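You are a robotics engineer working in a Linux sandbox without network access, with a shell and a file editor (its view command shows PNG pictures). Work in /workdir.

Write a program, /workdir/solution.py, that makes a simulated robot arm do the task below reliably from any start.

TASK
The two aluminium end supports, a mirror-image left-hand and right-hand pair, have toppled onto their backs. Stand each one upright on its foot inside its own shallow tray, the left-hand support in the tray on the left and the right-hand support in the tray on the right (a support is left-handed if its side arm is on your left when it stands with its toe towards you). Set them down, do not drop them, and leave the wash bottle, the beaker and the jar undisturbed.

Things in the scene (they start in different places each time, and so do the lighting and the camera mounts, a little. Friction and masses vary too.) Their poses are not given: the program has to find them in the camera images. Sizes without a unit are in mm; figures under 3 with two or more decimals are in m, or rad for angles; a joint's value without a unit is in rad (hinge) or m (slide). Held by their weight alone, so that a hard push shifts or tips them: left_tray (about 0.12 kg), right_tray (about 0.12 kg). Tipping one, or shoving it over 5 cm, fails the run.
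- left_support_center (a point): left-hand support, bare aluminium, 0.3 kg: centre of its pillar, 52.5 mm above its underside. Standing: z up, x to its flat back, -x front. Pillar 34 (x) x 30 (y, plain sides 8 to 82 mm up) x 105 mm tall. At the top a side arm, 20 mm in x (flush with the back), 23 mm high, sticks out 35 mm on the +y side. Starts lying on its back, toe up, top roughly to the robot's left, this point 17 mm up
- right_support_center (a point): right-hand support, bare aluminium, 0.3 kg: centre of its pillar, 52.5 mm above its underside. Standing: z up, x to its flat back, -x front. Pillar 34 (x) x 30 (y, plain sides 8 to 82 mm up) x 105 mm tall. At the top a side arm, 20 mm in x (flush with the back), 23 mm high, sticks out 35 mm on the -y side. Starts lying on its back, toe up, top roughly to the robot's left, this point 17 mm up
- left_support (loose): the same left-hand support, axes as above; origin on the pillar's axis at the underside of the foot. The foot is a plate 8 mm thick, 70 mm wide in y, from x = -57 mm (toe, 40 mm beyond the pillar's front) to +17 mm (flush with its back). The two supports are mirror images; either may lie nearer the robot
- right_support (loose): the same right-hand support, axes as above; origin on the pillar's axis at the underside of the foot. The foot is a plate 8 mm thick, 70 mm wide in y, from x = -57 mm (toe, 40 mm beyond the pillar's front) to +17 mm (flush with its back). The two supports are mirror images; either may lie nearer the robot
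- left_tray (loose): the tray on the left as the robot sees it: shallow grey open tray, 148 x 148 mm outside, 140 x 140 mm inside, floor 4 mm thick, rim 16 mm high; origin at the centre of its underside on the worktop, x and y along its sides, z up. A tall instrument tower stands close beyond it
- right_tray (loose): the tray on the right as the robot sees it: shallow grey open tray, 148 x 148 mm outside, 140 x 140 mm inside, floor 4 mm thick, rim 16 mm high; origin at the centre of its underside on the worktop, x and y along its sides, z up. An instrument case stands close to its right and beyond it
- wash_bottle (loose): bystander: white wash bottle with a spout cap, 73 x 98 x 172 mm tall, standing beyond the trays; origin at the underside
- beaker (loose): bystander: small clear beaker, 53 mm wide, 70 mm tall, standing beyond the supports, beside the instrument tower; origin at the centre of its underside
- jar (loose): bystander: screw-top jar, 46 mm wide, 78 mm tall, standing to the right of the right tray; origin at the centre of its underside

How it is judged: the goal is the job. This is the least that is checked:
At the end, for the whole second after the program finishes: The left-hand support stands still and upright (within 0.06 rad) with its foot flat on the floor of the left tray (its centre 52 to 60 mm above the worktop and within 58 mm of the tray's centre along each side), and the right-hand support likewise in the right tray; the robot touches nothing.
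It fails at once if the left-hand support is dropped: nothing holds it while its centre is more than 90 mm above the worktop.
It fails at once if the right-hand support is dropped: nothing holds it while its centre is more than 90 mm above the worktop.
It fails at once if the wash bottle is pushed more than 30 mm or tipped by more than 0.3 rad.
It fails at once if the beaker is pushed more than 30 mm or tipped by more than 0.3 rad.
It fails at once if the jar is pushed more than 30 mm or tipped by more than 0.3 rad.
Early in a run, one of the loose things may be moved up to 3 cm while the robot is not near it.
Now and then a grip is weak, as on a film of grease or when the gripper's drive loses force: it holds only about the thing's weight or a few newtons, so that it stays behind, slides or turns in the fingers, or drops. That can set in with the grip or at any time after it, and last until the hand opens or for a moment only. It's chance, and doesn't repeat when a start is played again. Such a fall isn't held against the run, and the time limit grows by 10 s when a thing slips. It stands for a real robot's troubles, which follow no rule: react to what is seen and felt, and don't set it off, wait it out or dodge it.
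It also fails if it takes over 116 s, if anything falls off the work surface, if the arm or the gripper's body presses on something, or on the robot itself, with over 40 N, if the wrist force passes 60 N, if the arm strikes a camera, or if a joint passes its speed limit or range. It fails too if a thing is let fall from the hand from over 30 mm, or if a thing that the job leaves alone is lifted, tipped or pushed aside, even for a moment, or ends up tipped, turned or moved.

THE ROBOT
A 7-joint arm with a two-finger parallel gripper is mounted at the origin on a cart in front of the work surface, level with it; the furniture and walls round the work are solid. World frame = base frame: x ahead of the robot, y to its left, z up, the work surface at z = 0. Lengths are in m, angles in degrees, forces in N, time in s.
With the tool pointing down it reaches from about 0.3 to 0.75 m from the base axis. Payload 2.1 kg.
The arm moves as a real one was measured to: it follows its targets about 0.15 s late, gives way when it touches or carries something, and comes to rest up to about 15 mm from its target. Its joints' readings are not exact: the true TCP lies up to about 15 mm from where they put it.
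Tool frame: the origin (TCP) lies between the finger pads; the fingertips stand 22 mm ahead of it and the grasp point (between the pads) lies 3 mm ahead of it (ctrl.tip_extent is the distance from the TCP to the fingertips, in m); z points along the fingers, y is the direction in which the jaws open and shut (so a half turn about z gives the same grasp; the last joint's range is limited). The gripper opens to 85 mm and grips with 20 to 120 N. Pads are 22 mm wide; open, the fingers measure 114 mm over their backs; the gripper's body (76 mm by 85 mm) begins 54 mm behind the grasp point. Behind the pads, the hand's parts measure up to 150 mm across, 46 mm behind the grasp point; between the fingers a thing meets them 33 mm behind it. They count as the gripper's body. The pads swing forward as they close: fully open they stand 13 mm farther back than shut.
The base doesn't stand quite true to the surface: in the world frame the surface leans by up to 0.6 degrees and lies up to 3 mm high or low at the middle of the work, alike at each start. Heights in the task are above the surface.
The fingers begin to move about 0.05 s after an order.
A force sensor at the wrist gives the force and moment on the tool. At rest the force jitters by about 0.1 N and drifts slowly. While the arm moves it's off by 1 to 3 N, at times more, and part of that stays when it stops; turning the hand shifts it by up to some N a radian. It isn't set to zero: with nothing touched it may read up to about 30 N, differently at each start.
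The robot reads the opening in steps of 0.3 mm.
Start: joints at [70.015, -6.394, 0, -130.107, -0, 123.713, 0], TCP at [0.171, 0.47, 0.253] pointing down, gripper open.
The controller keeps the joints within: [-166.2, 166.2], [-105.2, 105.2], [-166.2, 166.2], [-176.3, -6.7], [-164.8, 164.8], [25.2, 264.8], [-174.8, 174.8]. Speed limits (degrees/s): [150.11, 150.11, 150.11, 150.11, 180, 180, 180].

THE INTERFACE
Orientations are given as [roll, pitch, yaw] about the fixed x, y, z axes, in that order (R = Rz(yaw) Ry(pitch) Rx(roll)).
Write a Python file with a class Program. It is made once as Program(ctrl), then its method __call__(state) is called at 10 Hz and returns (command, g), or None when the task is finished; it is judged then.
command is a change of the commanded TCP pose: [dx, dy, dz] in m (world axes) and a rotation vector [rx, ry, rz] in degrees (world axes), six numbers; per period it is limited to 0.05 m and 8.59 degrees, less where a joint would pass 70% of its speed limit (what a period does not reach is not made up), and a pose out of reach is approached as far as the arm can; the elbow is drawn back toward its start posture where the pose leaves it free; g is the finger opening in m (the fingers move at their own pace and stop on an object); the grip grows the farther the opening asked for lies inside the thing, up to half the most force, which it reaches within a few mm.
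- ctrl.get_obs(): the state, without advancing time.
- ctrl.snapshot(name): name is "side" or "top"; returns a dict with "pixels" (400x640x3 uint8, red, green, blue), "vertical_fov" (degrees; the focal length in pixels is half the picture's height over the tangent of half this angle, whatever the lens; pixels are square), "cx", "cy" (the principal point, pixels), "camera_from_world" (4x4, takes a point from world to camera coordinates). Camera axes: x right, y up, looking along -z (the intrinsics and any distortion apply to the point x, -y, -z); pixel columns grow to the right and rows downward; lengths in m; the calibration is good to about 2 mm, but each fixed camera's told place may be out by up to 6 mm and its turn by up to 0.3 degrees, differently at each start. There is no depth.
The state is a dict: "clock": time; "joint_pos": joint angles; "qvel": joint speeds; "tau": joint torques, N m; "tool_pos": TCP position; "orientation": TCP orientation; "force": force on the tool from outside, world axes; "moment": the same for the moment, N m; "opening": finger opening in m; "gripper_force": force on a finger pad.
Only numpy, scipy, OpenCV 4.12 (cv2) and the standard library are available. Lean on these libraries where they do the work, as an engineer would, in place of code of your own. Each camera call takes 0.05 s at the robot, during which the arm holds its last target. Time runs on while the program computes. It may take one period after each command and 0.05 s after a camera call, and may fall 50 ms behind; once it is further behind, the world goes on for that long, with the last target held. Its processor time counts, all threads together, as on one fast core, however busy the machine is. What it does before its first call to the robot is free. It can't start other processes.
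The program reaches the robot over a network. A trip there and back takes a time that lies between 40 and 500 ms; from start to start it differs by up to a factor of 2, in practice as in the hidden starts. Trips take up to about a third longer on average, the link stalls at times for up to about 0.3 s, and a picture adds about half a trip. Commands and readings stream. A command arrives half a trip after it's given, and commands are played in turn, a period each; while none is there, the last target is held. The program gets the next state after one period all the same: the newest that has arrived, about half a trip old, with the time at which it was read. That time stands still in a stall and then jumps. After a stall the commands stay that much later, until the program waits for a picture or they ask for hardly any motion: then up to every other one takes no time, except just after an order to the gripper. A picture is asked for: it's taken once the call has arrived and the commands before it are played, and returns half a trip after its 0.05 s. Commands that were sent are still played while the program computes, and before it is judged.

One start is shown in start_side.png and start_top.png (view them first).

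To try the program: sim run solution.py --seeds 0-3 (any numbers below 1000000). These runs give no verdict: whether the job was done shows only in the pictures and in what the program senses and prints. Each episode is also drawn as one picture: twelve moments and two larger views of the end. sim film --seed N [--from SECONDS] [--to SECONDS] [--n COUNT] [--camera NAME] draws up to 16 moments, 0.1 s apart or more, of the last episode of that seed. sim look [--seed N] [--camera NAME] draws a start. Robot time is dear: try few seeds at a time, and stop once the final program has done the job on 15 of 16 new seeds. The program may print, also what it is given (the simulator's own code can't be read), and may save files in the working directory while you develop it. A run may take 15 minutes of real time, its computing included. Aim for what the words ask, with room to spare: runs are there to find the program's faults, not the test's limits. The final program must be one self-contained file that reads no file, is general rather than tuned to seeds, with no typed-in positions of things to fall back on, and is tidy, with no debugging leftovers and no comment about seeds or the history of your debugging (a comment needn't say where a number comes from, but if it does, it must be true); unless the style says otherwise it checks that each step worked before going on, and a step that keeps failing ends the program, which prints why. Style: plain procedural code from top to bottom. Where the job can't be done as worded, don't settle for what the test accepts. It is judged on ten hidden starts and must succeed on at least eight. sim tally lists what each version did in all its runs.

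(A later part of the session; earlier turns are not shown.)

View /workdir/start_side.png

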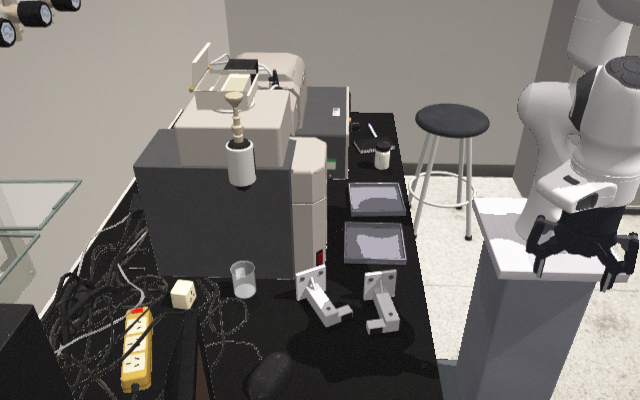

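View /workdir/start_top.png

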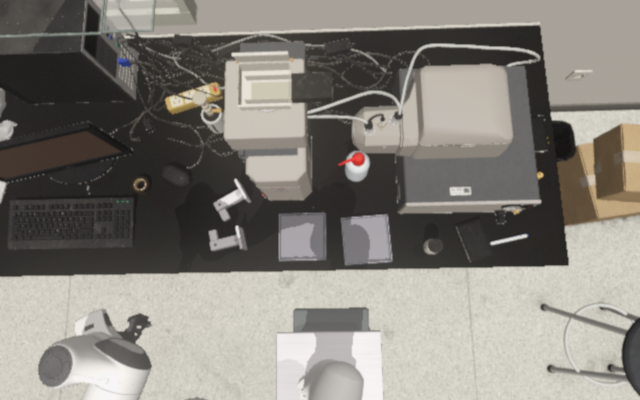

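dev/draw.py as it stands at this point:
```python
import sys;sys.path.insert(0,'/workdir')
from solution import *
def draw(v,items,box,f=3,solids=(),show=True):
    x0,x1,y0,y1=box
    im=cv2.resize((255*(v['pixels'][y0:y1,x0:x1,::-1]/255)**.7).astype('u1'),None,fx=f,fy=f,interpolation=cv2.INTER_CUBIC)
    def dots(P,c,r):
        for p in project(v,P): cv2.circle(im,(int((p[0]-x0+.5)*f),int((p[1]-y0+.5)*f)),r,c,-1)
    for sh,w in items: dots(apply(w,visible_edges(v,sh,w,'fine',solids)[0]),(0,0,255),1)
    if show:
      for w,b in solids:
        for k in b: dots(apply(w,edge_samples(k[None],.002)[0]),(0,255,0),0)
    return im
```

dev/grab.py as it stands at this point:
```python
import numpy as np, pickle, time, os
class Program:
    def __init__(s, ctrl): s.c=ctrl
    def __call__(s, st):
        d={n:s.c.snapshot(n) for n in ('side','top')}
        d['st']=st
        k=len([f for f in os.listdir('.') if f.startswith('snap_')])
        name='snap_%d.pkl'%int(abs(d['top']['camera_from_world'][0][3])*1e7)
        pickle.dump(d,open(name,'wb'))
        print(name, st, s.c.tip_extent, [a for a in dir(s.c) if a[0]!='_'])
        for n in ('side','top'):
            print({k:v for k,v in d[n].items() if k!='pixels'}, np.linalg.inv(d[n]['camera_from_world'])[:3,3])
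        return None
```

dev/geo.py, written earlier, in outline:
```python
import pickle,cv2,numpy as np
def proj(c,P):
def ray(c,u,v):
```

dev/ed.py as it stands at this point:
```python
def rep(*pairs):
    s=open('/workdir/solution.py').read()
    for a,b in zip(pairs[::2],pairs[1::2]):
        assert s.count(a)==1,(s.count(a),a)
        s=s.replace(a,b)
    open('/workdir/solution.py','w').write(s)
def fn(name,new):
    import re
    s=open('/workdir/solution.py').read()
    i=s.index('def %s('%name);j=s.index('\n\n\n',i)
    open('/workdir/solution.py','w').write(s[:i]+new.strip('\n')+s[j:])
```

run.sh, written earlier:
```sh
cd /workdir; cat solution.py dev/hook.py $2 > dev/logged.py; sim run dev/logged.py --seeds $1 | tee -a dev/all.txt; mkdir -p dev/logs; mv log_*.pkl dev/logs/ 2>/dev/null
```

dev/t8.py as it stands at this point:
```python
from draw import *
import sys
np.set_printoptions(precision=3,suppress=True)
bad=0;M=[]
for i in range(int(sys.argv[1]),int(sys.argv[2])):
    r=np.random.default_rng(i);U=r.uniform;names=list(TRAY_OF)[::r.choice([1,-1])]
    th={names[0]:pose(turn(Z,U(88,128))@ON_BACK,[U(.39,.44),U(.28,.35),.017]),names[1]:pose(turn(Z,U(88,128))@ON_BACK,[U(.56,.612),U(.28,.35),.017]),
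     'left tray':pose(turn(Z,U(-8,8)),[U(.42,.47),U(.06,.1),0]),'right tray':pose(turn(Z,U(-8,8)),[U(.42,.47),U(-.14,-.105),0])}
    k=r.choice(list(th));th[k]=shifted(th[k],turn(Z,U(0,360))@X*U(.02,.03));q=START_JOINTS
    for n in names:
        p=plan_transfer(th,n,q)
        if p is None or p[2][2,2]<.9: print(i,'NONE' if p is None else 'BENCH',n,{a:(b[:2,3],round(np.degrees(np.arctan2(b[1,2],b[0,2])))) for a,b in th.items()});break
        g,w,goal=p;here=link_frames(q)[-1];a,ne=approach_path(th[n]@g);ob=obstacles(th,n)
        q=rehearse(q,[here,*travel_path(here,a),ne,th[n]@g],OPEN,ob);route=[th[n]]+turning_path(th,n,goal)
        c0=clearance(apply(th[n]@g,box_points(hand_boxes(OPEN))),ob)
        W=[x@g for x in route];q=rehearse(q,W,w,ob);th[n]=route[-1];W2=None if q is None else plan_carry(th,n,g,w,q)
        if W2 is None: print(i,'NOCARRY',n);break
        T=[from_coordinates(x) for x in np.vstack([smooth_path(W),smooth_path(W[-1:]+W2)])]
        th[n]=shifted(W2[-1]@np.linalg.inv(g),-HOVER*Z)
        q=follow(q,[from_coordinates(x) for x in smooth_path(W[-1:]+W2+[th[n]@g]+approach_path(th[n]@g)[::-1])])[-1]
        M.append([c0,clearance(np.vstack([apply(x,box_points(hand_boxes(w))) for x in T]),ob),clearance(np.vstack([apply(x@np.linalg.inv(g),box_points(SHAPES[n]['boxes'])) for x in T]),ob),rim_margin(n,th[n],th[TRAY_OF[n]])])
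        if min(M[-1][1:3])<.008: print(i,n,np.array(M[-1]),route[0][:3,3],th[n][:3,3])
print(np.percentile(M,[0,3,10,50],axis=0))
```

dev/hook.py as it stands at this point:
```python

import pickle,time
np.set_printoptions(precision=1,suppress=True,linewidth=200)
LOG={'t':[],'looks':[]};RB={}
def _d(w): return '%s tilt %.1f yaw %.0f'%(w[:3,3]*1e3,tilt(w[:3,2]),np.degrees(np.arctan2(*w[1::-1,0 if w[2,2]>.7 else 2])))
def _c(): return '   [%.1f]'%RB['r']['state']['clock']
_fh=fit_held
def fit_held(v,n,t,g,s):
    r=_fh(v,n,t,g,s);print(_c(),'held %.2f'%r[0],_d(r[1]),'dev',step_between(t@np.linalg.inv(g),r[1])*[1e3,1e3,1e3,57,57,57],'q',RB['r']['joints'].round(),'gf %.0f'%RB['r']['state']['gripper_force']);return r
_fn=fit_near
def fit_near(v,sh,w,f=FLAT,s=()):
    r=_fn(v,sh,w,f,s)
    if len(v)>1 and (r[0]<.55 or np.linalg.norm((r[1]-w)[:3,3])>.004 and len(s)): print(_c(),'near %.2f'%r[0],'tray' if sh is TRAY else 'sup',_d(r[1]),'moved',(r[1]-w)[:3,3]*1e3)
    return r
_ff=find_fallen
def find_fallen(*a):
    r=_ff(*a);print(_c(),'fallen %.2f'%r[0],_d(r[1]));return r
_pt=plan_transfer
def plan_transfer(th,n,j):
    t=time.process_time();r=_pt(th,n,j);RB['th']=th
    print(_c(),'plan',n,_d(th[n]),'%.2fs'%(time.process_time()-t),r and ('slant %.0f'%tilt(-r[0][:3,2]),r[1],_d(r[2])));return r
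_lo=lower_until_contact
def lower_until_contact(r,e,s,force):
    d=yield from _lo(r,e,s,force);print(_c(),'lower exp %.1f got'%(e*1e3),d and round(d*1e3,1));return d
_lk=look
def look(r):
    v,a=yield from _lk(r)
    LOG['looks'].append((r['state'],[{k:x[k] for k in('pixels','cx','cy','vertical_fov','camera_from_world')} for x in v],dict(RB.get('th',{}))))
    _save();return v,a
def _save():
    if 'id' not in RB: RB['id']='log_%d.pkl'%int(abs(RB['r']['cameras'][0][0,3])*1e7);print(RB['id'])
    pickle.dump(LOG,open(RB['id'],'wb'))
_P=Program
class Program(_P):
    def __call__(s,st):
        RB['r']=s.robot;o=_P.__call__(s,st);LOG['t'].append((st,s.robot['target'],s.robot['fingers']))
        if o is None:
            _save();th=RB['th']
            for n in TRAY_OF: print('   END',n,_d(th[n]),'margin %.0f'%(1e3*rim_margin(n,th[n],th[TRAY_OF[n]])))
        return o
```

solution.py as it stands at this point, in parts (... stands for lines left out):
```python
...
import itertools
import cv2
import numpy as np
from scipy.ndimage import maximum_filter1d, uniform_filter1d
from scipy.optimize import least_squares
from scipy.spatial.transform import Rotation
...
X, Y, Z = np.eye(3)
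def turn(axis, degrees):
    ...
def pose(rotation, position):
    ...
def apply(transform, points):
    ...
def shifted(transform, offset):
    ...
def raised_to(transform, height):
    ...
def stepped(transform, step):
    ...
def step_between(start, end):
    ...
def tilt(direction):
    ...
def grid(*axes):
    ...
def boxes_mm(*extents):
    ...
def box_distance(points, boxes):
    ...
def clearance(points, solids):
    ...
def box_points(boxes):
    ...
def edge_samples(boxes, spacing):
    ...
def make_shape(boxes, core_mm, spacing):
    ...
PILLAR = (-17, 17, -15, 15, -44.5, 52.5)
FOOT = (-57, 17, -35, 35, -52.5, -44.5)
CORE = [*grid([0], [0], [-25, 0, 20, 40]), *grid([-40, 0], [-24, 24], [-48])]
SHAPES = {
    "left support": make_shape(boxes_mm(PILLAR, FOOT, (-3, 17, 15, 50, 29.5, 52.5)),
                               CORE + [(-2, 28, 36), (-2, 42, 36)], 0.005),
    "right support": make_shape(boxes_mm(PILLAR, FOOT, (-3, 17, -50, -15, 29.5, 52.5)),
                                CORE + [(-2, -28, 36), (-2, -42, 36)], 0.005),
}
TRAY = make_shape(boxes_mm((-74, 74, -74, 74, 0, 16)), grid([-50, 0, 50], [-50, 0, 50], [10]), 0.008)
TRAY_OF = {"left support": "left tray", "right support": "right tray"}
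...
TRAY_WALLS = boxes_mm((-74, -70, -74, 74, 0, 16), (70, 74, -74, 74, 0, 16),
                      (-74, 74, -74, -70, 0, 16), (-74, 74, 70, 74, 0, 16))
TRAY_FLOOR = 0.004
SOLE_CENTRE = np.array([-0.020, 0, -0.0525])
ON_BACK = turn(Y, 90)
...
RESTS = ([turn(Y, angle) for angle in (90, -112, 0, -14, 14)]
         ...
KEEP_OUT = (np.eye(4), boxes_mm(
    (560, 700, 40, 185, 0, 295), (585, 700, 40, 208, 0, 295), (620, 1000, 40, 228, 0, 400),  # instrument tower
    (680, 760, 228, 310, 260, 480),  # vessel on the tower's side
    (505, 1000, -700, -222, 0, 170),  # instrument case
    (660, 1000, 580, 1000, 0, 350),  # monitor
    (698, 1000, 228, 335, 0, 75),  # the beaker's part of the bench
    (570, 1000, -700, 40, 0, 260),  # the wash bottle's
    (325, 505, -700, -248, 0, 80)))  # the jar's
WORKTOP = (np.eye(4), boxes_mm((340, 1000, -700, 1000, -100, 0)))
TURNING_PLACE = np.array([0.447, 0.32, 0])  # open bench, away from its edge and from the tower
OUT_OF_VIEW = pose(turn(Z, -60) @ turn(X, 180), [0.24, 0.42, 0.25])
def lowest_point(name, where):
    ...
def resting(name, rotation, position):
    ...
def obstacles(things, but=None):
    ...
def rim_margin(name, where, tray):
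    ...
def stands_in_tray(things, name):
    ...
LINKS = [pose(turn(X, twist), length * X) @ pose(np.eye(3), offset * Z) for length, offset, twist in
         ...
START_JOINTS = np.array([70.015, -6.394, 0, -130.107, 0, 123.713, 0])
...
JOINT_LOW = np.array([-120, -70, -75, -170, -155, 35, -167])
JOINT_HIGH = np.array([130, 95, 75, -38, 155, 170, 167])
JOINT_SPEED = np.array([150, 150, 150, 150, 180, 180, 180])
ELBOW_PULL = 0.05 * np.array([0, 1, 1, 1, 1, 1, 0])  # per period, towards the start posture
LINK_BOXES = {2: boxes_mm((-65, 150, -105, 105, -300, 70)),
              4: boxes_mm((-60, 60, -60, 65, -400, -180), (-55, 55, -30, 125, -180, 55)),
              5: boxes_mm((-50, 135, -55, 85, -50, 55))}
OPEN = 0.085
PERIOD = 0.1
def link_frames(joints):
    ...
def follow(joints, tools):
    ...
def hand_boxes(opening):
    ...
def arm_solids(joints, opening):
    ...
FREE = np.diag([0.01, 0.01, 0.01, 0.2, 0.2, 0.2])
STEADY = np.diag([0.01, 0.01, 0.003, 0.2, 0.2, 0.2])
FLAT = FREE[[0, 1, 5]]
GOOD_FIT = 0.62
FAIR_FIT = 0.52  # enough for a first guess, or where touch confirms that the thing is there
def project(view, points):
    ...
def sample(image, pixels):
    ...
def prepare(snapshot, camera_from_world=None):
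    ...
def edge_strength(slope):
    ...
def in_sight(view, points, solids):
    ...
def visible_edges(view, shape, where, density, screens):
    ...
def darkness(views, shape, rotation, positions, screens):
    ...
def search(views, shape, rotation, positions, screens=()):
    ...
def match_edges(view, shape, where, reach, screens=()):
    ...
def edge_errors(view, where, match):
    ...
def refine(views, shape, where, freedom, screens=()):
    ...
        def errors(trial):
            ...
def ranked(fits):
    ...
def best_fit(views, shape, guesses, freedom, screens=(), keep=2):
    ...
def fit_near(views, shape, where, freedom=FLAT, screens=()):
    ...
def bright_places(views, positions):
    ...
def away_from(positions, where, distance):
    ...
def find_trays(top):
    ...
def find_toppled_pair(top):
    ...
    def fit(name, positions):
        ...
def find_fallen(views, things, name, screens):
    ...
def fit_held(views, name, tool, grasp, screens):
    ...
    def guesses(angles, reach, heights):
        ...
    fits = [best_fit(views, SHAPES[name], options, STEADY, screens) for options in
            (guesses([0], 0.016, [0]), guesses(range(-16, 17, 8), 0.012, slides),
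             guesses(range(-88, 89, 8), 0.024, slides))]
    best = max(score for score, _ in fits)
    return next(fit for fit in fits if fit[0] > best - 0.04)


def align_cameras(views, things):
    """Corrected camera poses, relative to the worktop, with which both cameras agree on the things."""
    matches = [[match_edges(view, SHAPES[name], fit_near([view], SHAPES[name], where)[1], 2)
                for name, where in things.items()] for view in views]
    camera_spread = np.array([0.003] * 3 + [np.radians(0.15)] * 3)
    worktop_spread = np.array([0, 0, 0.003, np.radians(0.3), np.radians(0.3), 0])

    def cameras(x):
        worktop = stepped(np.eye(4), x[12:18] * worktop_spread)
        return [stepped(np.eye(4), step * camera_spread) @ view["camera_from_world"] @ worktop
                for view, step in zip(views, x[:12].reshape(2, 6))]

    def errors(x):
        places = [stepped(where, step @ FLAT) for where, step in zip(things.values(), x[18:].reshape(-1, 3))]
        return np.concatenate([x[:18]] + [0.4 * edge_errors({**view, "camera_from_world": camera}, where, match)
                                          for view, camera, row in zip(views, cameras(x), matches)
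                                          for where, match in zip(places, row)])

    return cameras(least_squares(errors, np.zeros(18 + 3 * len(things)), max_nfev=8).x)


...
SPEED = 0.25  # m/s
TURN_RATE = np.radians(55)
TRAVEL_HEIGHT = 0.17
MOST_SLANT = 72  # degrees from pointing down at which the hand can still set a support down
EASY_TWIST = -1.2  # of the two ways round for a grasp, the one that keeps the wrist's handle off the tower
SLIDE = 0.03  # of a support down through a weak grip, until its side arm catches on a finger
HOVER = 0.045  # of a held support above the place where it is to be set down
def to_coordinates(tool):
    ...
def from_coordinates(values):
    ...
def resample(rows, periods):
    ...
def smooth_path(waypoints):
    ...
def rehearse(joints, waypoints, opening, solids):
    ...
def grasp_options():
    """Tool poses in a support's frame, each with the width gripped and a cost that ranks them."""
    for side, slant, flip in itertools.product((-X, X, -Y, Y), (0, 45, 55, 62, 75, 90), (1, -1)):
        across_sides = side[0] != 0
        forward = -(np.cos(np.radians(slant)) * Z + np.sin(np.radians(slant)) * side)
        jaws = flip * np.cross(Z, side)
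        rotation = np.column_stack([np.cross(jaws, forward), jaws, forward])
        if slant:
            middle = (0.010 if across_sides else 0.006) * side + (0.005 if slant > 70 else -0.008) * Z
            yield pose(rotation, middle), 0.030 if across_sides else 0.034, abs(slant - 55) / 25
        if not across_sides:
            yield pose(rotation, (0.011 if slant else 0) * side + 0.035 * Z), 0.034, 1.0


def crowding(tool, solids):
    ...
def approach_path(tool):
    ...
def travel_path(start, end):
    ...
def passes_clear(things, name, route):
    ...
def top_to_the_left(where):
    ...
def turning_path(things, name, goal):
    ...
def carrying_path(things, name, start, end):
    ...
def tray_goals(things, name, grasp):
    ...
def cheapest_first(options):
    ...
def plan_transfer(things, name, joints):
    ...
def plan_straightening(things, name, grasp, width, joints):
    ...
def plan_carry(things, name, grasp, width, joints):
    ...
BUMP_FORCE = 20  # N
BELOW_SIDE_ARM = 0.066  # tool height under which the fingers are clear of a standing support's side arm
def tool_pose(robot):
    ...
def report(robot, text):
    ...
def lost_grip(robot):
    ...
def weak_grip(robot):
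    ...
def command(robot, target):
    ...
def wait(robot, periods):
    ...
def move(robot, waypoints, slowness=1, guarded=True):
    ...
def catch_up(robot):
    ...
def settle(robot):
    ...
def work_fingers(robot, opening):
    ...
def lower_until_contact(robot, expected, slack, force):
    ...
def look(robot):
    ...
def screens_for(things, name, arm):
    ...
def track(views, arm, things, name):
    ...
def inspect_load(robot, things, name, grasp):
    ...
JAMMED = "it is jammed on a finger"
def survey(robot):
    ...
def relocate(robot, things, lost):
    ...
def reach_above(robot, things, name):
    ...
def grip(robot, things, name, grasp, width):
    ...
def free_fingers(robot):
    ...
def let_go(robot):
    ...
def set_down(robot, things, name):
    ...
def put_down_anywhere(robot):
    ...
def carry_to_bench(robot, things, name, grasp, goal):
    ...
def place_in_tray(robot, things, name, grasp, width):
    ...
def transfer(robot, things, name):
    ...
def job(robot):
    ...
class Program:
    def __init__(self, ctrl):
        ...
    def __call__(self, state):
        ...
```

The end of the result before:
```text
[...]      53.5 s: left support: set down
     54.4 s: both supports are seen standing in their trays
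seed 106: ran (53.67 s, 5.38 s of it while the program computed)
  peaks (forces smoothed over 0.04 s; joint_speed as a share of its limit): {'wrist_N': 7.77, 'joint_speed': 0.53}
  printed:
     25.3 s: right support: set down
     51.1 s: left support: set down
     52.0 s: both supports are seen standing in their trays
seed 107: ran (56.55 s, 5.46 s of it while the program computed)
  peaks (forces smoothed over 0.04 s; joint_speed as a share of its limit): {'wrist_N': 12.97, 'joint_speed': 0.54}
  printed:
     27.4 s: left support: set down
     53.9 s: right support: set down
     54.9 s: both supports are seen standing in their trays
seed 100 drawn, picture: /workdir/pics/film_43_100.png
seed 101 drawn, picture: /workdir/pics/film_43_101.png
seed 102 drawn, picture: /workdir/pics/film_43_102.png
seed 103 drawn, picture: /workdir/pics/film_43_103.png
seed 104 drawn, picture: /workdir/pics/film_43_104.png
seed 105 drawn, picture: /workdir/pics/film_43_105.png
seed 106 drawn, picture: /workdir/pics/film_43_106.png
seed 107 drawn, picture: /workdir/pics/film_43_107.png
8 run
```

```bash
cd /workdir; bash dev/run.sh 102 | cut -c1-170; cat > dev/t10.py <<'E'
import re,sys
src=open('dev/t8.py').read().replace("print(i,'NONE' if","dbg(th,n,q);print(i,'NONE' if")
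from draw import *
def dbg(th,n,q):
    ob=obstacles(th,n);print(th[TRAY_OF[n]][:2,3])
    for g,w,c in grasp_options():
        t=th[n]@g
        if tilt(-t[:3,2])<60 and abs(t[2,1])<.4 and tilt(-g[:3,2])<70:
            print('slant %.0f tw %.1f crowd %.1f'%(tilt(-g[:3,2]),to_coordinates(t)[5],crowding(t,ob)))
            here=link_frames(q)[-1];a,ne=approach_path(t);q1=rehearse(q,[here,*travel_path(here,a),ne,t],OPEN,ob)
            if q1 is None: print('  no reach');continue
            for c,goal in tray_goals(th,n,g):
                r=[th[n]]+turning_path(th,n,goal);r+=carrying_path(th,n,r[-1],goal);T=[from_coordinates(x) for x in smooth_path([x@g for x in r])];Q=follow(q1,T)
                print('   %.1f yaw %.0f'%(c,np.degrees(np.arctan2(goal[1,0],goal[0,0]))),np.nonzero(((Q<JOINT_LOW)|(Q>JOINT_HIGH)).any(0))[0],'hand %.3f wrist %.3f'%(clearance(np.vstack([apply(x,box_points(hand_boxes(w))) for x in T]),ob),clearance(np.vstack([apply(link_frames(x)[5],box_points(LINK_BOXES[5])) for x in Q]),ob)))
exec(src.split('print(np.perc')[0])
E
python3 dev/t10.py 4 5 | cut -c1-100; python3 dev/t10.py 9 10| cut -c1-100
```

View /workdir/pics/film_43_102.png

```text
seed 102: ran (75.61 s, 10.5 s of it while the program computed)
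  peaks (forces smoothed over 0.04 s; joint_speed as a share of its limit): {'wrist_N': 10.64, 'joint_speed': 0.54}
  printed:
       [0.0] plan left support [408.6 316.8  17. ] tilt 90.0 yaw 103 0.18s ('slant 55', 0.03, '[441.9  81.   56.5] tilt 0.0 yaw 80')
    log_386380.pkl
       [5.9] near 0.77 sup [387.6 311.4  18.4] tilt 91.0 yaw 103 moved [-21.   -5.4   1.4]
       [5.9] plan left support [387.6 311.4  18.4] tilt 91.0 yaw 103 0.15s ('slant 55', 0.03, '[442.1  81.4  56.5] tilt 0.0 yaw 80')
       [12.6] lower exp 30.2 got 28.2
       [18.3] held 0.81 [443.2 306.  110.5] tilt 5.7 yaw 88 dev [ 1.8  0.3  1.8 -1.7  1.  -1.2] q [  13.   15.    7. -137.   84.  134.   38.] gf 61
       [21.2] held 0.75 [450.3  87.5 108. ] tilt 3.6 yaw 80 dev [ 5.1  3.7  4.5  2.5 -1.4  0.5] q [ -11.   14.   -3. -143.   74.  118.   25.] gf 61
       [21.2] near 0.81 tray [438.9  55.3   0. ] tilt 0.0 yaw 4 moved [-0.1 -6.4  0. ]
       [23.4] held 0.73 [443.6  77.3 103.6] tilt 1.9 yaw 72 dev [-0.6  0.8  1.6  0.2  0.5 -0.4] q [ -14.   11.   -0. -147.   79.  123.   25.] gf 61
       [26.9] lower exp 45.2 got 40.7
     28.8 s: left support: set down
       [29.6] near 0.70 tray [ 450.1 -103.3    0. ] tilt 0.0 yaw 5 moved [0.1 6.3 0. ]
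       [29.6] plan right support [593.1 304.6  15.7] tilt 91.0 yaw 113 0.18s ('slant 55', 0.03, '[465.5 -90.5  56.5] tilt 0.0 yaw 40')
       [33.6] near 0.77 tray [438.6  61.6   0. ] tilt 0.0 yaw 4 moved [-0.2  6.4  0. ]
       [33.6] near 0.81 tray [ 450.4 -109.7    0. ] tilt 0.0 yaw 6 moved [ 0.2 -6.4  0. ]
       [39.3] lower exp 27.5 got 23.9
       [45.5] held 0.80 [443.8 309.5 105.2] tilt 3.8 yaw 90 dev [ 2.3  0.3 -0.9 -0.9  0.4 -3.3] q [  11.   17.    7. -135.   81.  131.   37.] gf 59
       [49.9] held 0.74 [468.1 -95.9 104.4] tilt 4.5 yaw 32 dev [ 3.8 -1.1  5.  -4.4 -2.1  1.4] q [ -14.    8.  -15. -152.  103.  130.   24.] gf 59
       [51.9] held 0.78 [467.6 -96.3 106.6] tilt 1.8 yaw 29 dev [-0.1  3.8  1.5  3.1  0.7 -0.7] q [ -19.    8.  -11. -152.  103.  129.   26.] gf 59
       [55.3] lower exp 48.0 got 37.6
       [56.8] held 0.76 [477.1 -98.   99.3] tilt 3.5 yaw 28 dev [ 0.9  0.1  0.3 -0.8  0.  -0.6] q [ -32.   12.    2. -150.  104.  127.   24.] gf 59
       [59.8] lower exp 38.9 got 28.5
       [61.3] held 0.75 [ 483.7 -101.2   98.8] tilt 3.3 yaw 28 dev [ 0.   0.   0.2 -0.1  0.4 -0.1] q [ -36.   13.    5. -149.  104.  128.   24.] gf 59
       [65.5] lower exp 87.1 got 33.3
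     67.4 s: right support: it would not settle over its tray
       [71.5] fallen 0.80 [469.2 -97.6  65.4] tilt 1.6 yaw 31
     71.5 s: both supports are seen standing in their trays
       END left support [446.   78.   61.7] tilt 0.7 yaw 71 margin 20
       END right support [469.2 -97.6  65.4] tilt 1.6 yaw 31 margin 19
seed 102 drawn, picture: /workdir/pics/film_44_102.png
1 run
[ 0.451 -0.154]
slant 45 tw 1.5 crowd 0.0
   3.5 yaw 60 [] hand 0.013 wrist 0.046
   3.6 yaw 50 [] hand 0.013 wrist 0.046
   4.5 yaw 40 [] hand 0.014 wrist 0.047
   4.5 yaw 20 [] hand 0.019 wrist 0.047
   4.8 yaw 30 [] hand 0.016 wrist 0.047
slant 45 tw -1.6 crowd 0.0
   3.5 yaw 60 [] hand 0.013 wrist 0.046
   3.6 yaw 50 [] hand 0.013 wrist 0.046
   4.5 yaw 40 [] hand 0.014 wrist 0.047
   4.5 yaw 20 [6] hand 0.019 wrist 0.046
   4.8 yaw 30 [] hand 0.016 wrist 0.047
slant 55 tw 1.5 crowd 0.0
slant 55 tw -1.6 crowd 0.0
slant 62 tw 1.5 crowd 0.0
slant 62 tw -1.6 crowd 0.0
4 BENCH right support {'right support': (array([0.439, 0.286]), 108), 'left support': (array([0.58 ,
[ 0.438 -0.166]
slant 45 tw 1.7 crowd 0.0
   2.9 yaw 70 [] hand 0.013 wrist 0.045
slant 45 tw -1.5 crowd 0.0
   2.9 yaw 70 [] hand 0.013 wrist 0.045
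slant 55 tw 1.7 crowd 0.0
slant 55 tw -1.5 crowd 0.0
slant 62 tw 1.7 crowd 0.0
slant 62 tw -1.5 crowd 0.0
9 BENCH right support {'left support': (array([0.425, 0.097]), -96), 'right support': (array([0.608,
```

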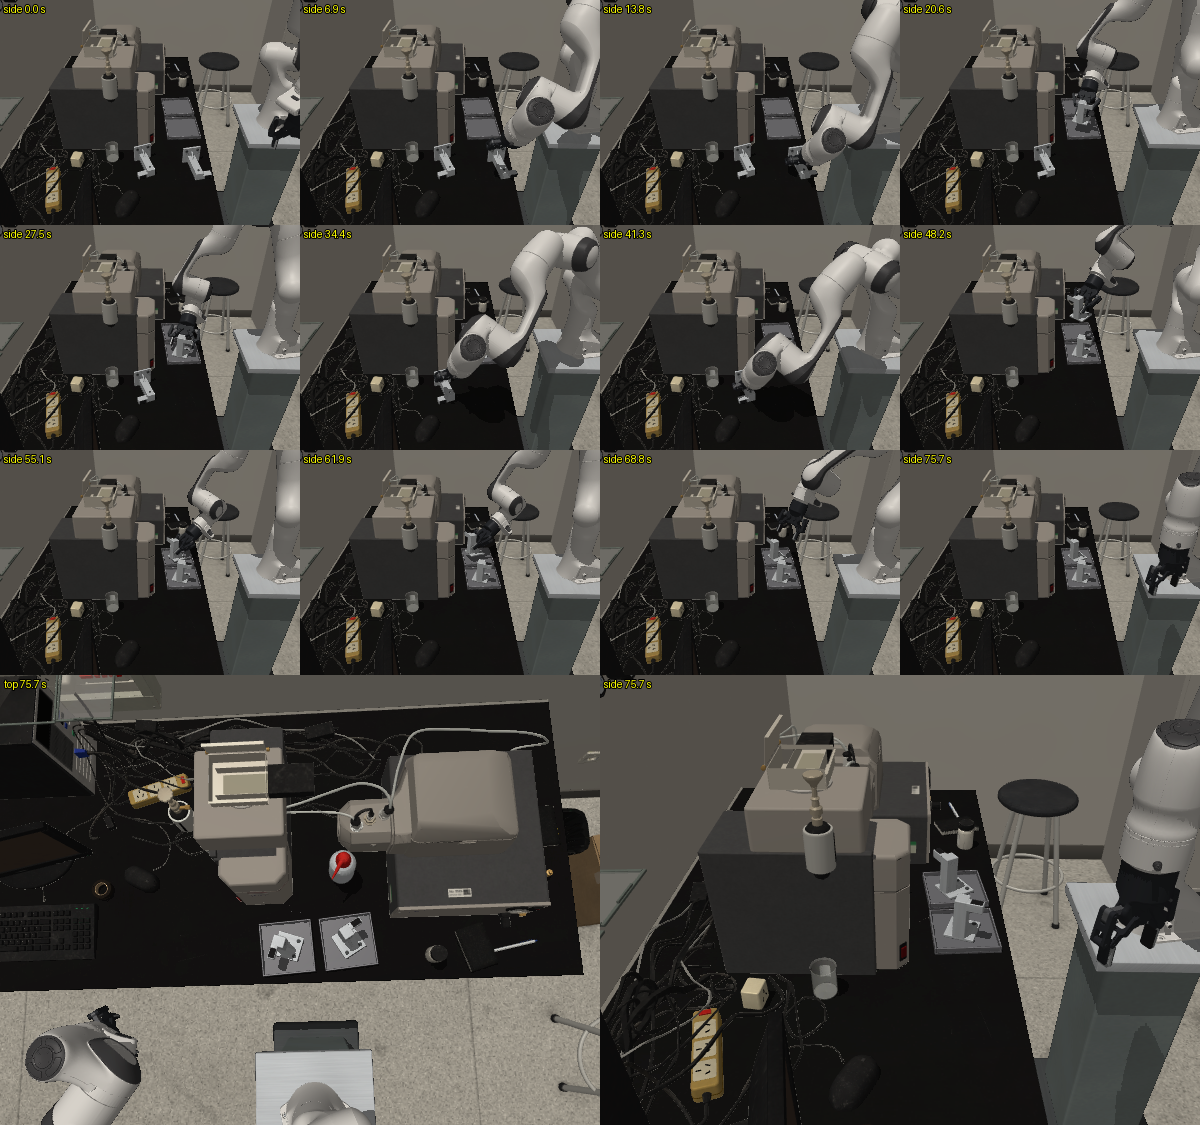

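```bash
cd /workdir; sed -i 's/else -0.008) \* Z/else -0.005) * Z/' solution.py; sim run dev/grab.py --seeds 102 >/dev/null; mv snap_*.pkl dev/snaps/12.pkl; sed -i 's/range(12)\]/range(13)]/' dev/geo.py
cat > dev/t11.py <<'E'
from draw import *
from geo import S
np.set_printoptions(precision=2,suppress=True,linewidth=200)
H=make_shape(np.vstack([TRAY_WALLS,boxes_mm((-74,74,-74,74,0,4))]),TRAY['core']*1000,.008)
for i,s in enumerate(S):
    V=[prepare(s[n]) for n in('top','side')];f=find_toppled_pair(V[0])+find_trays(V[0])
    r=[fit_near(V[1:],sh,w) for sh,(_,w) in zip(SHAPES.values(),f)];r2=[fit_near(V[1:],H,w) for _,w in f[2:]]
    print(i,np.array([(a[1]-b[1])[1,3]*1e3 for a,b in zip(r+r2,f+f[2:])]),np.array([a[0] for a in r+r2]))
cv2.imwrite('dev/o.png',np.hstack([draw(V[0],[(TRAY,w) for _,w in f[2:]],(260,410,170,290),6),draw(V[1],[(TRAY,w) for _,w in r[2:]],(300,430,160,280),6)]))
E
OPENBLAS_NUM_THREADS=1 python3 dev/t11.py
```

View /workdir/dev/o.png

```text
0 [10.03 13.9  13.46 12.6  13.76 12.63] [0.78 0.78 0.81 0.81 0.8  0.79]
1 [-3.89 -5.25 -7.29 -8.91 -6.69 -8.57] [0.75 0.79 0.83 0.8  0.81 0.79]
2 [10.68 13.97 14.84 15.83 14.19 15.37] [0.77 0.79 0.79 0.82 0.79 0.82]
3 [ 5.13  4.14  4.03 -1.32  4.45 -1.07] [0.77 0.78 0.8  0.78 0.81 0.8 ]
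4 [4.03 8.19 5.58 3.79 6.18 3.99] [0.77 0.77 0.81 0.8  0.8  0.79]
5 [3.32 6.06 2.41 0.83 3.19 1.48] [0.77 0.74 0.83 0.8  0.84 0.81]
6 [ 9.25 10.46  8.3   6.66  8.87 11.07] [0.79 0.8  0.8  0.78 0.79 0.8 ]
7 [6.04 4.36 3.03 0.86 3.63 2.1 ] [0.75 0.77 0.78 0.78 0.78 0.78]
8 [ -7.3   -4.51  -8.62 -14.02  -8.23  -5.25] [0.79 0.8  0.79 0.78 0.79 0.77]
9 [15.05 12.26 14.3  16.56 14.24 16.7 ] [0.71 0.74 0.82 0.83 0.82 0.82]
10 [ 9.72 12.33  9.64  9.78  9.58  9.89] [0.78 0.75 0.78 0.8  0.77 0.79]
11 [-0.27  4.48 -0.36 -3.49 -0.36 -3.78] [0.77 0.79 0.79 0.79 0.79 0.78]
12 [-11.91  -9.23 -14.02   5.98 -13.9    5.74] [0.77 0.77 0.79 0.75 0.79 0.74]
```

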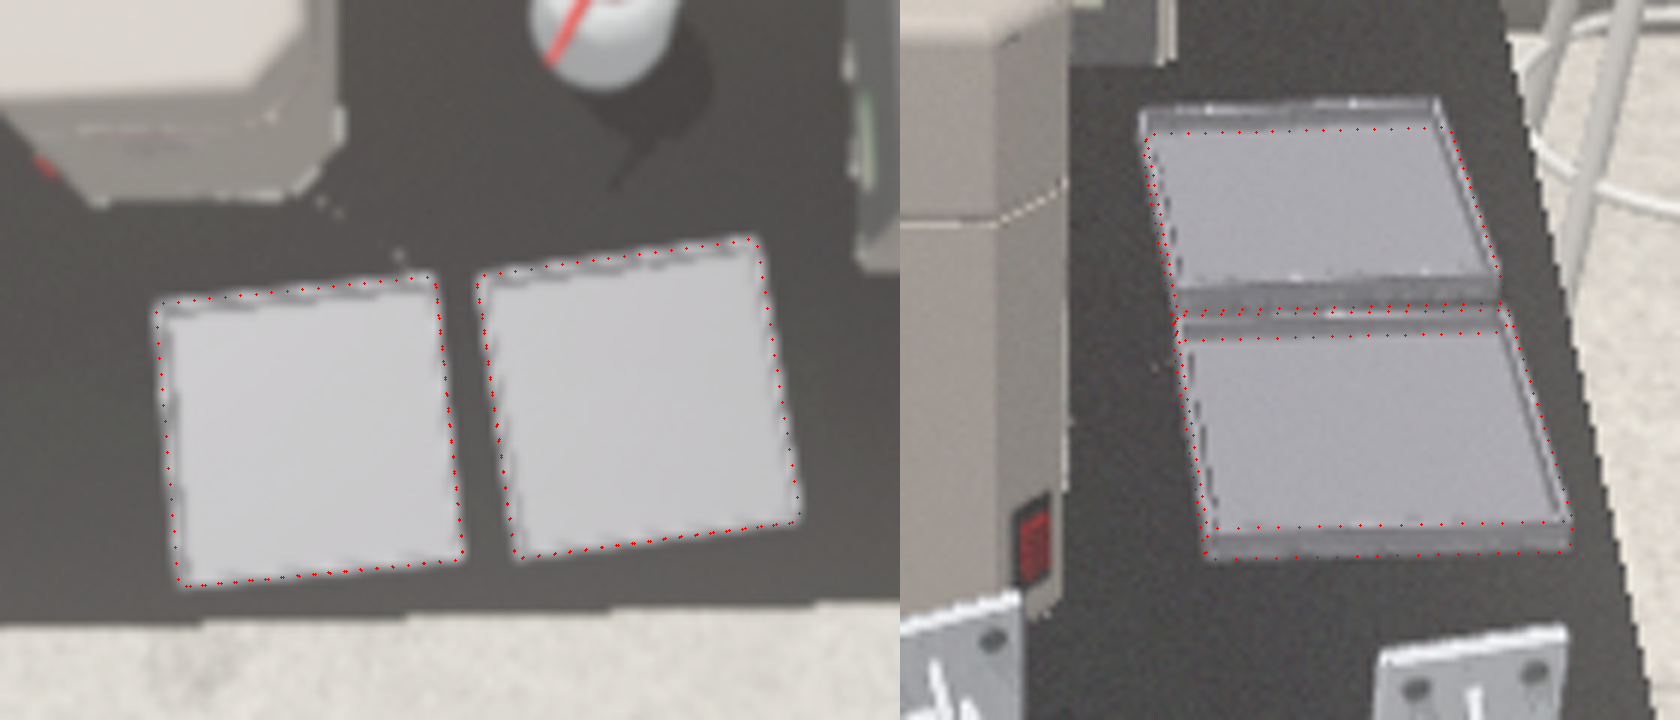

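```bash
cd /workdir/dev; python3 - <<'E'
from ed import *
rep('''    matches = [[match_edges(view, SHAPES[name], fit_near([view], SHAPES[name], where)[1], 2)
                for name, where in things.items()] for view in views]
''','''    matches = [match_scene(view, things) for view in views]
''','''def align_cameras(''','''def match_scene(view, things):
    """Edge matches of all the things in a picture whose camera error shifts them all about alike."""
    shift = np.median([fit_near([view], SHAPES[name], where)[1][:3, 3] - where[:3, 3]
                       for name, where in things.items()], axis=0)
    return [match_edges(view, SHAPES[name], refine([view], SHAPES[name], shifted(where, shift), FLAT)[1], 2)
            for name, where in things.items()]


def align_cameras(''')
E
cd ..; cat > dev/t12.py <<'E'
from draw import *
from geo import S
np.set_printoptions(precision=2,suppress=True,linewidth=200)
for i,s in enumerate(S):
    V=[prepare(s[n]) for n in('top','side')];th={n:w for n,(_,w) in zip(SHAPES,find_toppled_pair(V[0])+find_trays(V[0]))}
    V=[{**v,'camera_from_world':c} for v,c in zip(V,align_cameras(V,th))]
    r=[fit_near(V,SHAPES[n],w) for n,w in th.items()]
    print(i,np.array([a[0] for a in r]),np.array([(refine(V,sh,w,FREE)[1]-w)[2,3]*1e3 for sh,(_,w) in zip(SHAPES.values(),r)]))
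E
OPENBLAS_NUM_THREADS=1 python3 dev/t12.py; python3 -m pyflakes solution.py 2>&1 | head -3; sim run solution.py --seeds 200-207
```

```text
0 [0.84 0.83 0.86 0.85] [ 0.06 -0.55 -0.11  0.7 ]
1 [0.79 0.82 0.87 0.87] [-1.01 -0.03  0.87  0.78]
2 [0.83 0.8  0.84 0.85] [-0.58 -0.96 -0.35  0.77]
3 [0.79 0.83 0.86 0.83] [-0.82  0.02  0.68  3.06]
4 [0.82 0.81 0.87 0.86] [ 0.46 -0.96  0.02  0.75]
5 [0.82 0.79 0.88 0.86] [ 0.17 -0.88  0.51  0.78]
6 [0.84 0.82 0.86 0.85] [-0.14 -0.86  0.92  0.42]
7 [0.8  0.81 0.85 0.85] [-0.82 -0.23  0.43  0.87]
8 [0.82 0.8  0.86 0.84] [ 0.26 -1.07  0.64  1.94]
9 [0.78 0.81 0.87 0.86] [-1.37 -0.08  0.25  0.53]
10 [0.83 0.81 0.85 0.86] [-0.01 -0.83  0.58  0.74]
11 [0.83 0.82 0.84 0.84] [ 0.15 -1.35  0.01  0.81]
12 [0.82 0.78 0.85 0.83] [ 0.01 -1.27  0.44  1.45]
seed 200: ran (60.51 s, 5.68 s of it while the program computed)
  peaks (forces smoothed over 0.04 s; joint_speed as a share of its limit): {'wrist_N': 10.37, 'joint_speed': 0.53}
  printed:
     26.4 s: left support: set down
     57.6 s: right support: set down
     58.7 s: both supports are seen standing in their trays
seed 201: ran (60.24 s, 5.57 s of it while the program computed)
  peaks (forces smoothed over 0.04 s; joint_speed as a share of its limit): {'wrist_N': 12.8, 'joint_speed': 0.53}
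  printed:
     26.6 s: left support: set down
     57.2 s: right support: set down
     58.5 s: both supports are seen standing in their trays
seed 202: ran (55.78 s, 5.48 s of it while the program computed)
  peaks (forces smoothed over 0.04 s; joint_speed as a share of its limit): {'wrist_N': 11.16, 'joint_speed': 0.52}
  printed:
     25.3 s: right support: set down
     53.3 s: left support: set down
     54.1 s: both supports are seen standing in their trays
seed 203: ran (62.51 s, 6.47 s of it while the program computed)
  peaks (forces smoothed over 0.04 s; joint_speed as a share of its limit): {'wrist_N': 14.09, 'joint_speed': 0.51}
  printed:
     28.6 s: left support: set down
     59.6 s: right support: set down
     60.7 s: both supports are seen standing in their trays
seed 204: ran (55.71 s, 4.58 s of it while the program computed)
  peaks (forces smoothed over 0.04 s; joint_speed as a share of its limit): {'wrist_N': 10.1, 'joint_speed': 0.52}
  printed:
     24.9 s: left support: set down
     53.0 s: right support: set down
     54.0 s: both supports are seen standing in their trays
seed 205: ran (59.08 s, 5.58 s of it while the program computed)
  peaks (forces smoothed over 0.04 s; joint_speed as a share of its limit): {'wrist_N': 14.27, 'joint_speed': 0.53}
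  printed:
     26.0 s: left support: set down
     56.1 s: right support: set down
     57.3 s: both supports are seen standing in their trays
seed 206: ran (55.46 s, 5.19 s of it while the program computed)
  peaks (forces smoothed over 0.04 s; joint_speed as a share of its limit): {'wrist_N': 10.14, 'joint_speed': 0.52}
  printed:
     26.2 s: left support: set down
     52.9 s: right support: set down
     53.8 s: both supports are seen standing in their trays
seed 207: ran (51.9 s, 5.13 s of it while the program computed)
  peaks (forces smoothed over 0.04 s; joint_speed as a share of its limit): {'wrist_N': 12.33, 'joint_speed': 0.52}
  printed:
     24.2 s: left support: set down
     49.3 s: right support: set down
     50.1 s: both supports are seen standing in their trays
seed 200 drawn, picture: /workdir/pics/film_53_200.png
seed 201 drawn, picture: /workdir/pics/film_53_201.png
seed 202 drawn, picture: /workdir/pics/film_53_202.png
seed 203 drawn, picture: /workdir/pics/film_53_203.png
seed 204 drawn, picture: /workdir/pics/film_53_204.png
seed 205 drawn, picture: /workdir/pics/film_53_205.png
seed 206 drawn, picture: /workdir/pics/film_53_206.png
seed 207 drawn, picture: /workdir/pics/film_53_207.png
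8 run
```

```bash
cd /workdir; sim run solution.py --seeds 208-215 | grep -v drawn; sim tally | tail -4; python3 - <<'E'
import cv2,glob,numpy as np
t=[]
for s in range(200,216):
    im=cv2.imread(glob.glob(f'pics/film_*_{s}.png')[0]);c=np.hstack([im[820:1010,215:465],im[820:1010,860:1040]]).copy();cv2.putText(c,str(s),(3,18),0,.6,(0,255,255),2);t.append(cv2.resize(c,None,fx=1.15,fy=1.15))
cv2.imwrite('dev/o.png',np.vstack([np.hstack(t[i:i+4]) for i in range(0,16,4)]))
E
```

View /workdir/dev/o.png

```text
seed 208: ran (57.45 s, 5.16 s of it while the program computed)
  peaks (forces smoothed over 0.04 s; joint_speed as a share of its limit): {'wrist_N': 16.71, 'joint_speed': 0.53}
  printed:
     26.0 s: left support: set down
     54.6 s: right support: set down
     55.7 s: both supports are seen standing in their trays
seed 209: ran (54.31 s, 4.9 s of it while the program computed)
  peaks (forces smoothed over 0.04 s; joint_speed as a share of its limit): {'wrist_N': 9.21, 'joint_speed': 0.52}
  printed:
     26.0 s: right support: set down
     51.6 s: left support: set down
     52.6 s: both supports are seen standing in their trays
seed 210: ran (58.44 s, 5.22 s of it while the program computed)
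  peaks (forces smoothed over 0.04 s; joint_speed as a share of its limit): {'wrist_N': 13.79, 'joint_speed': 0.52}
  printed:
     27.6 s: right support: set down
     55.5 s: left support: set down
     56.7 s: both supports are seen standing in their trays
seed 211: ran (57.13 s, 5.8 s of it while the program computed)
  peaks (forces smoothed over 0.04 s; joint_speed as a share of its limit): {'wrist_N': 10.44, 'joint_speed': 0.53}
  printed:
     25.2 s: left support: set down
     54.4 s: right support: set down
     55.4 s: both supports are seen standing in their trays
seed 212: ran (53.93 s, 4.42 s of it while the program computed)
  peaks (forces smoothed over 0.04 s; joint_speed as a share of its limit): {'wrist_N': 13.66, 'joint_speed': 0.52}
  printed:
     25.4 s: right support: set down
     51.4 s: left support: set down
     52.3 s: both supports are seen standing in their trays
seed 213: ran (54.48 s, 5.34 s of it while the program computed)
  peaks (forces smoothed over 0.04 s; joint_speed as a share of its limit): {'wrist_N': 8.85, 'joint_speed': 0.52}
  printed:
     26.9 s: right support: set down
     52.0 s: left support: set down
     52.8 s: both supports are seen standing in their trays
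seed 214: ran (56.05 s, 5.01 s of it while the program computed)
  peaks (forces smoothed over 0.04 s; joint_speed as a share of its limit): {'wrist_N': 10.82, 'joint_speed': 0.53}
  printed:
     25.9 s: left support: set down
     53.1 s: right support: set down
     54.3 s: both supports are seen standing in their trays
seed 215: ran (59.99 s, 6.15 s of it while the program computed)
  peaks (forces smoothed over 0.04 s; joint_speed as a share of its limit): {'wrist_N': 12.99, 'joint_speed': 0.54}
  printed:
     27.5 s: left support: set down
     57.2 s: right support: set down
     58.2 s: both supports are seen standing in their trays
8 run
version 14, dev/logged.py: 1 runs, on seeds 26; peak wrist force 16 N, highest fall 0 mm, largest shift of a thing to be left alone 0 mm
version 15, solution.py: 8 runs, on seeds 100-107; peak wrist force 13 N, highest fall 1 mm, largest shift of a thing to be left alone 0 mm
version 16, dev/logged.py: 1 runs, on seeds 102; peak wrist force 11 N, highest fall 0 mm, largest shift of a thing to be left alone 0 mm
version 17, solution.py as it stands: 16 runs, on seeds 200-215; peak wrist force 17 N, highest fall 1 mm, largest shift of a thing to be left alone 0 mm
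```

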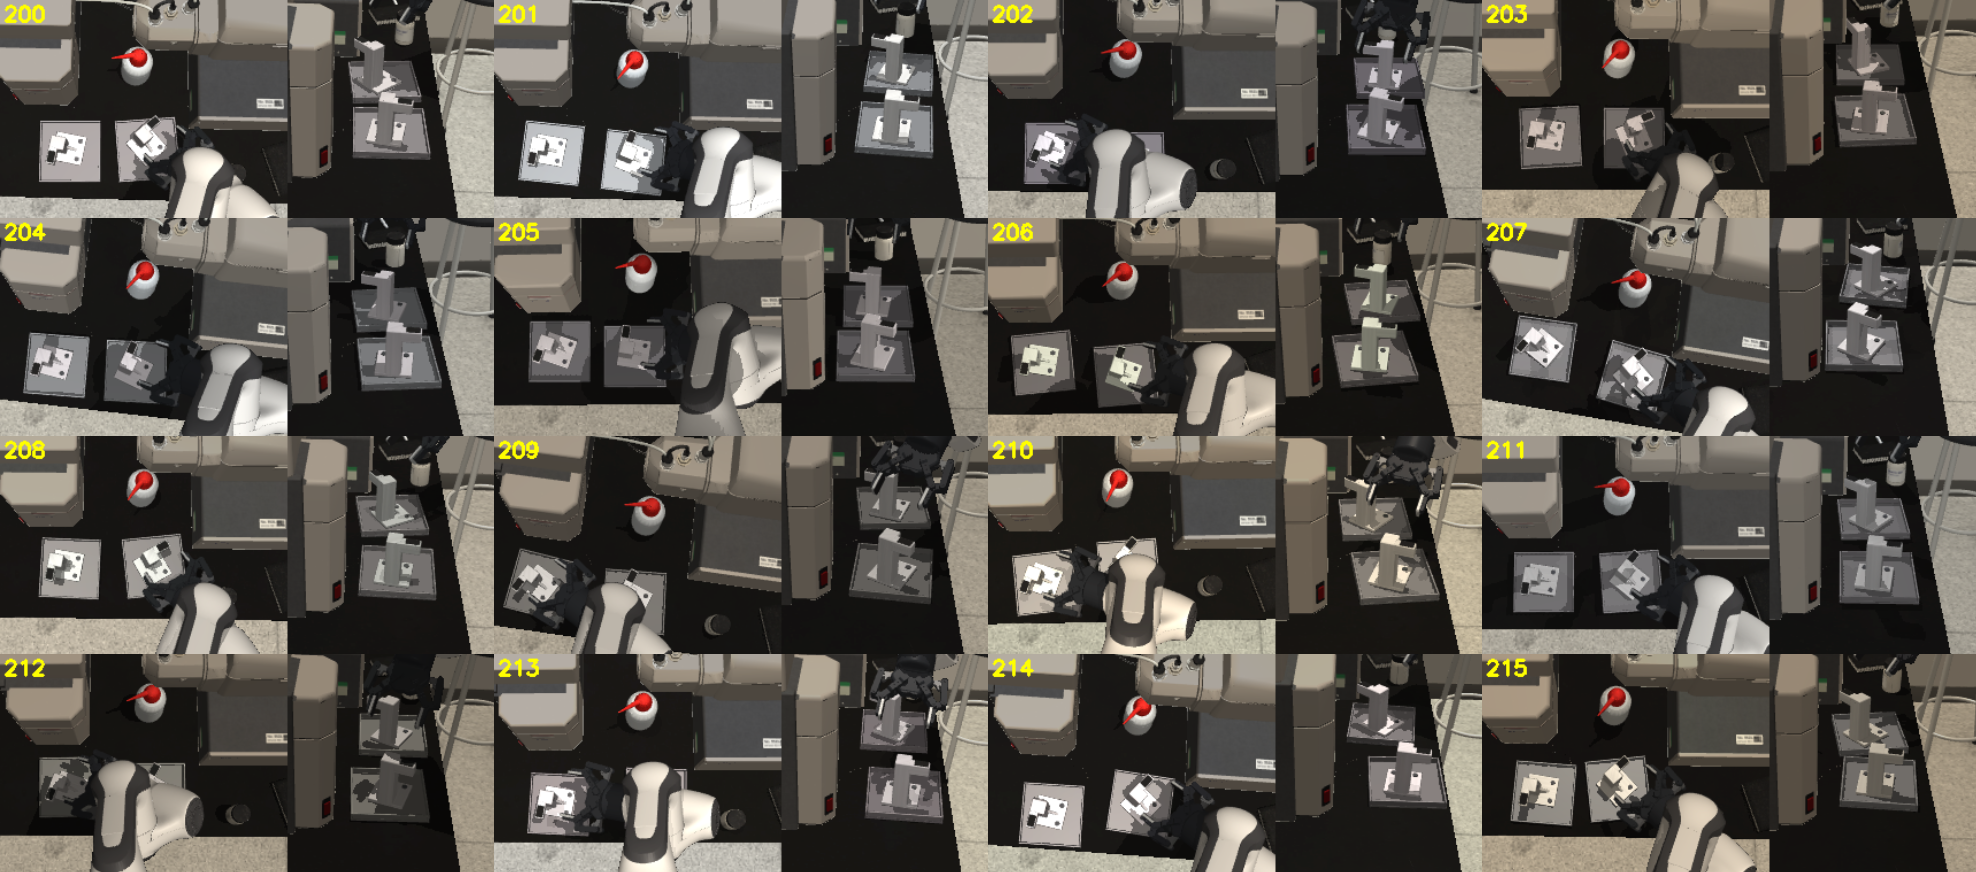

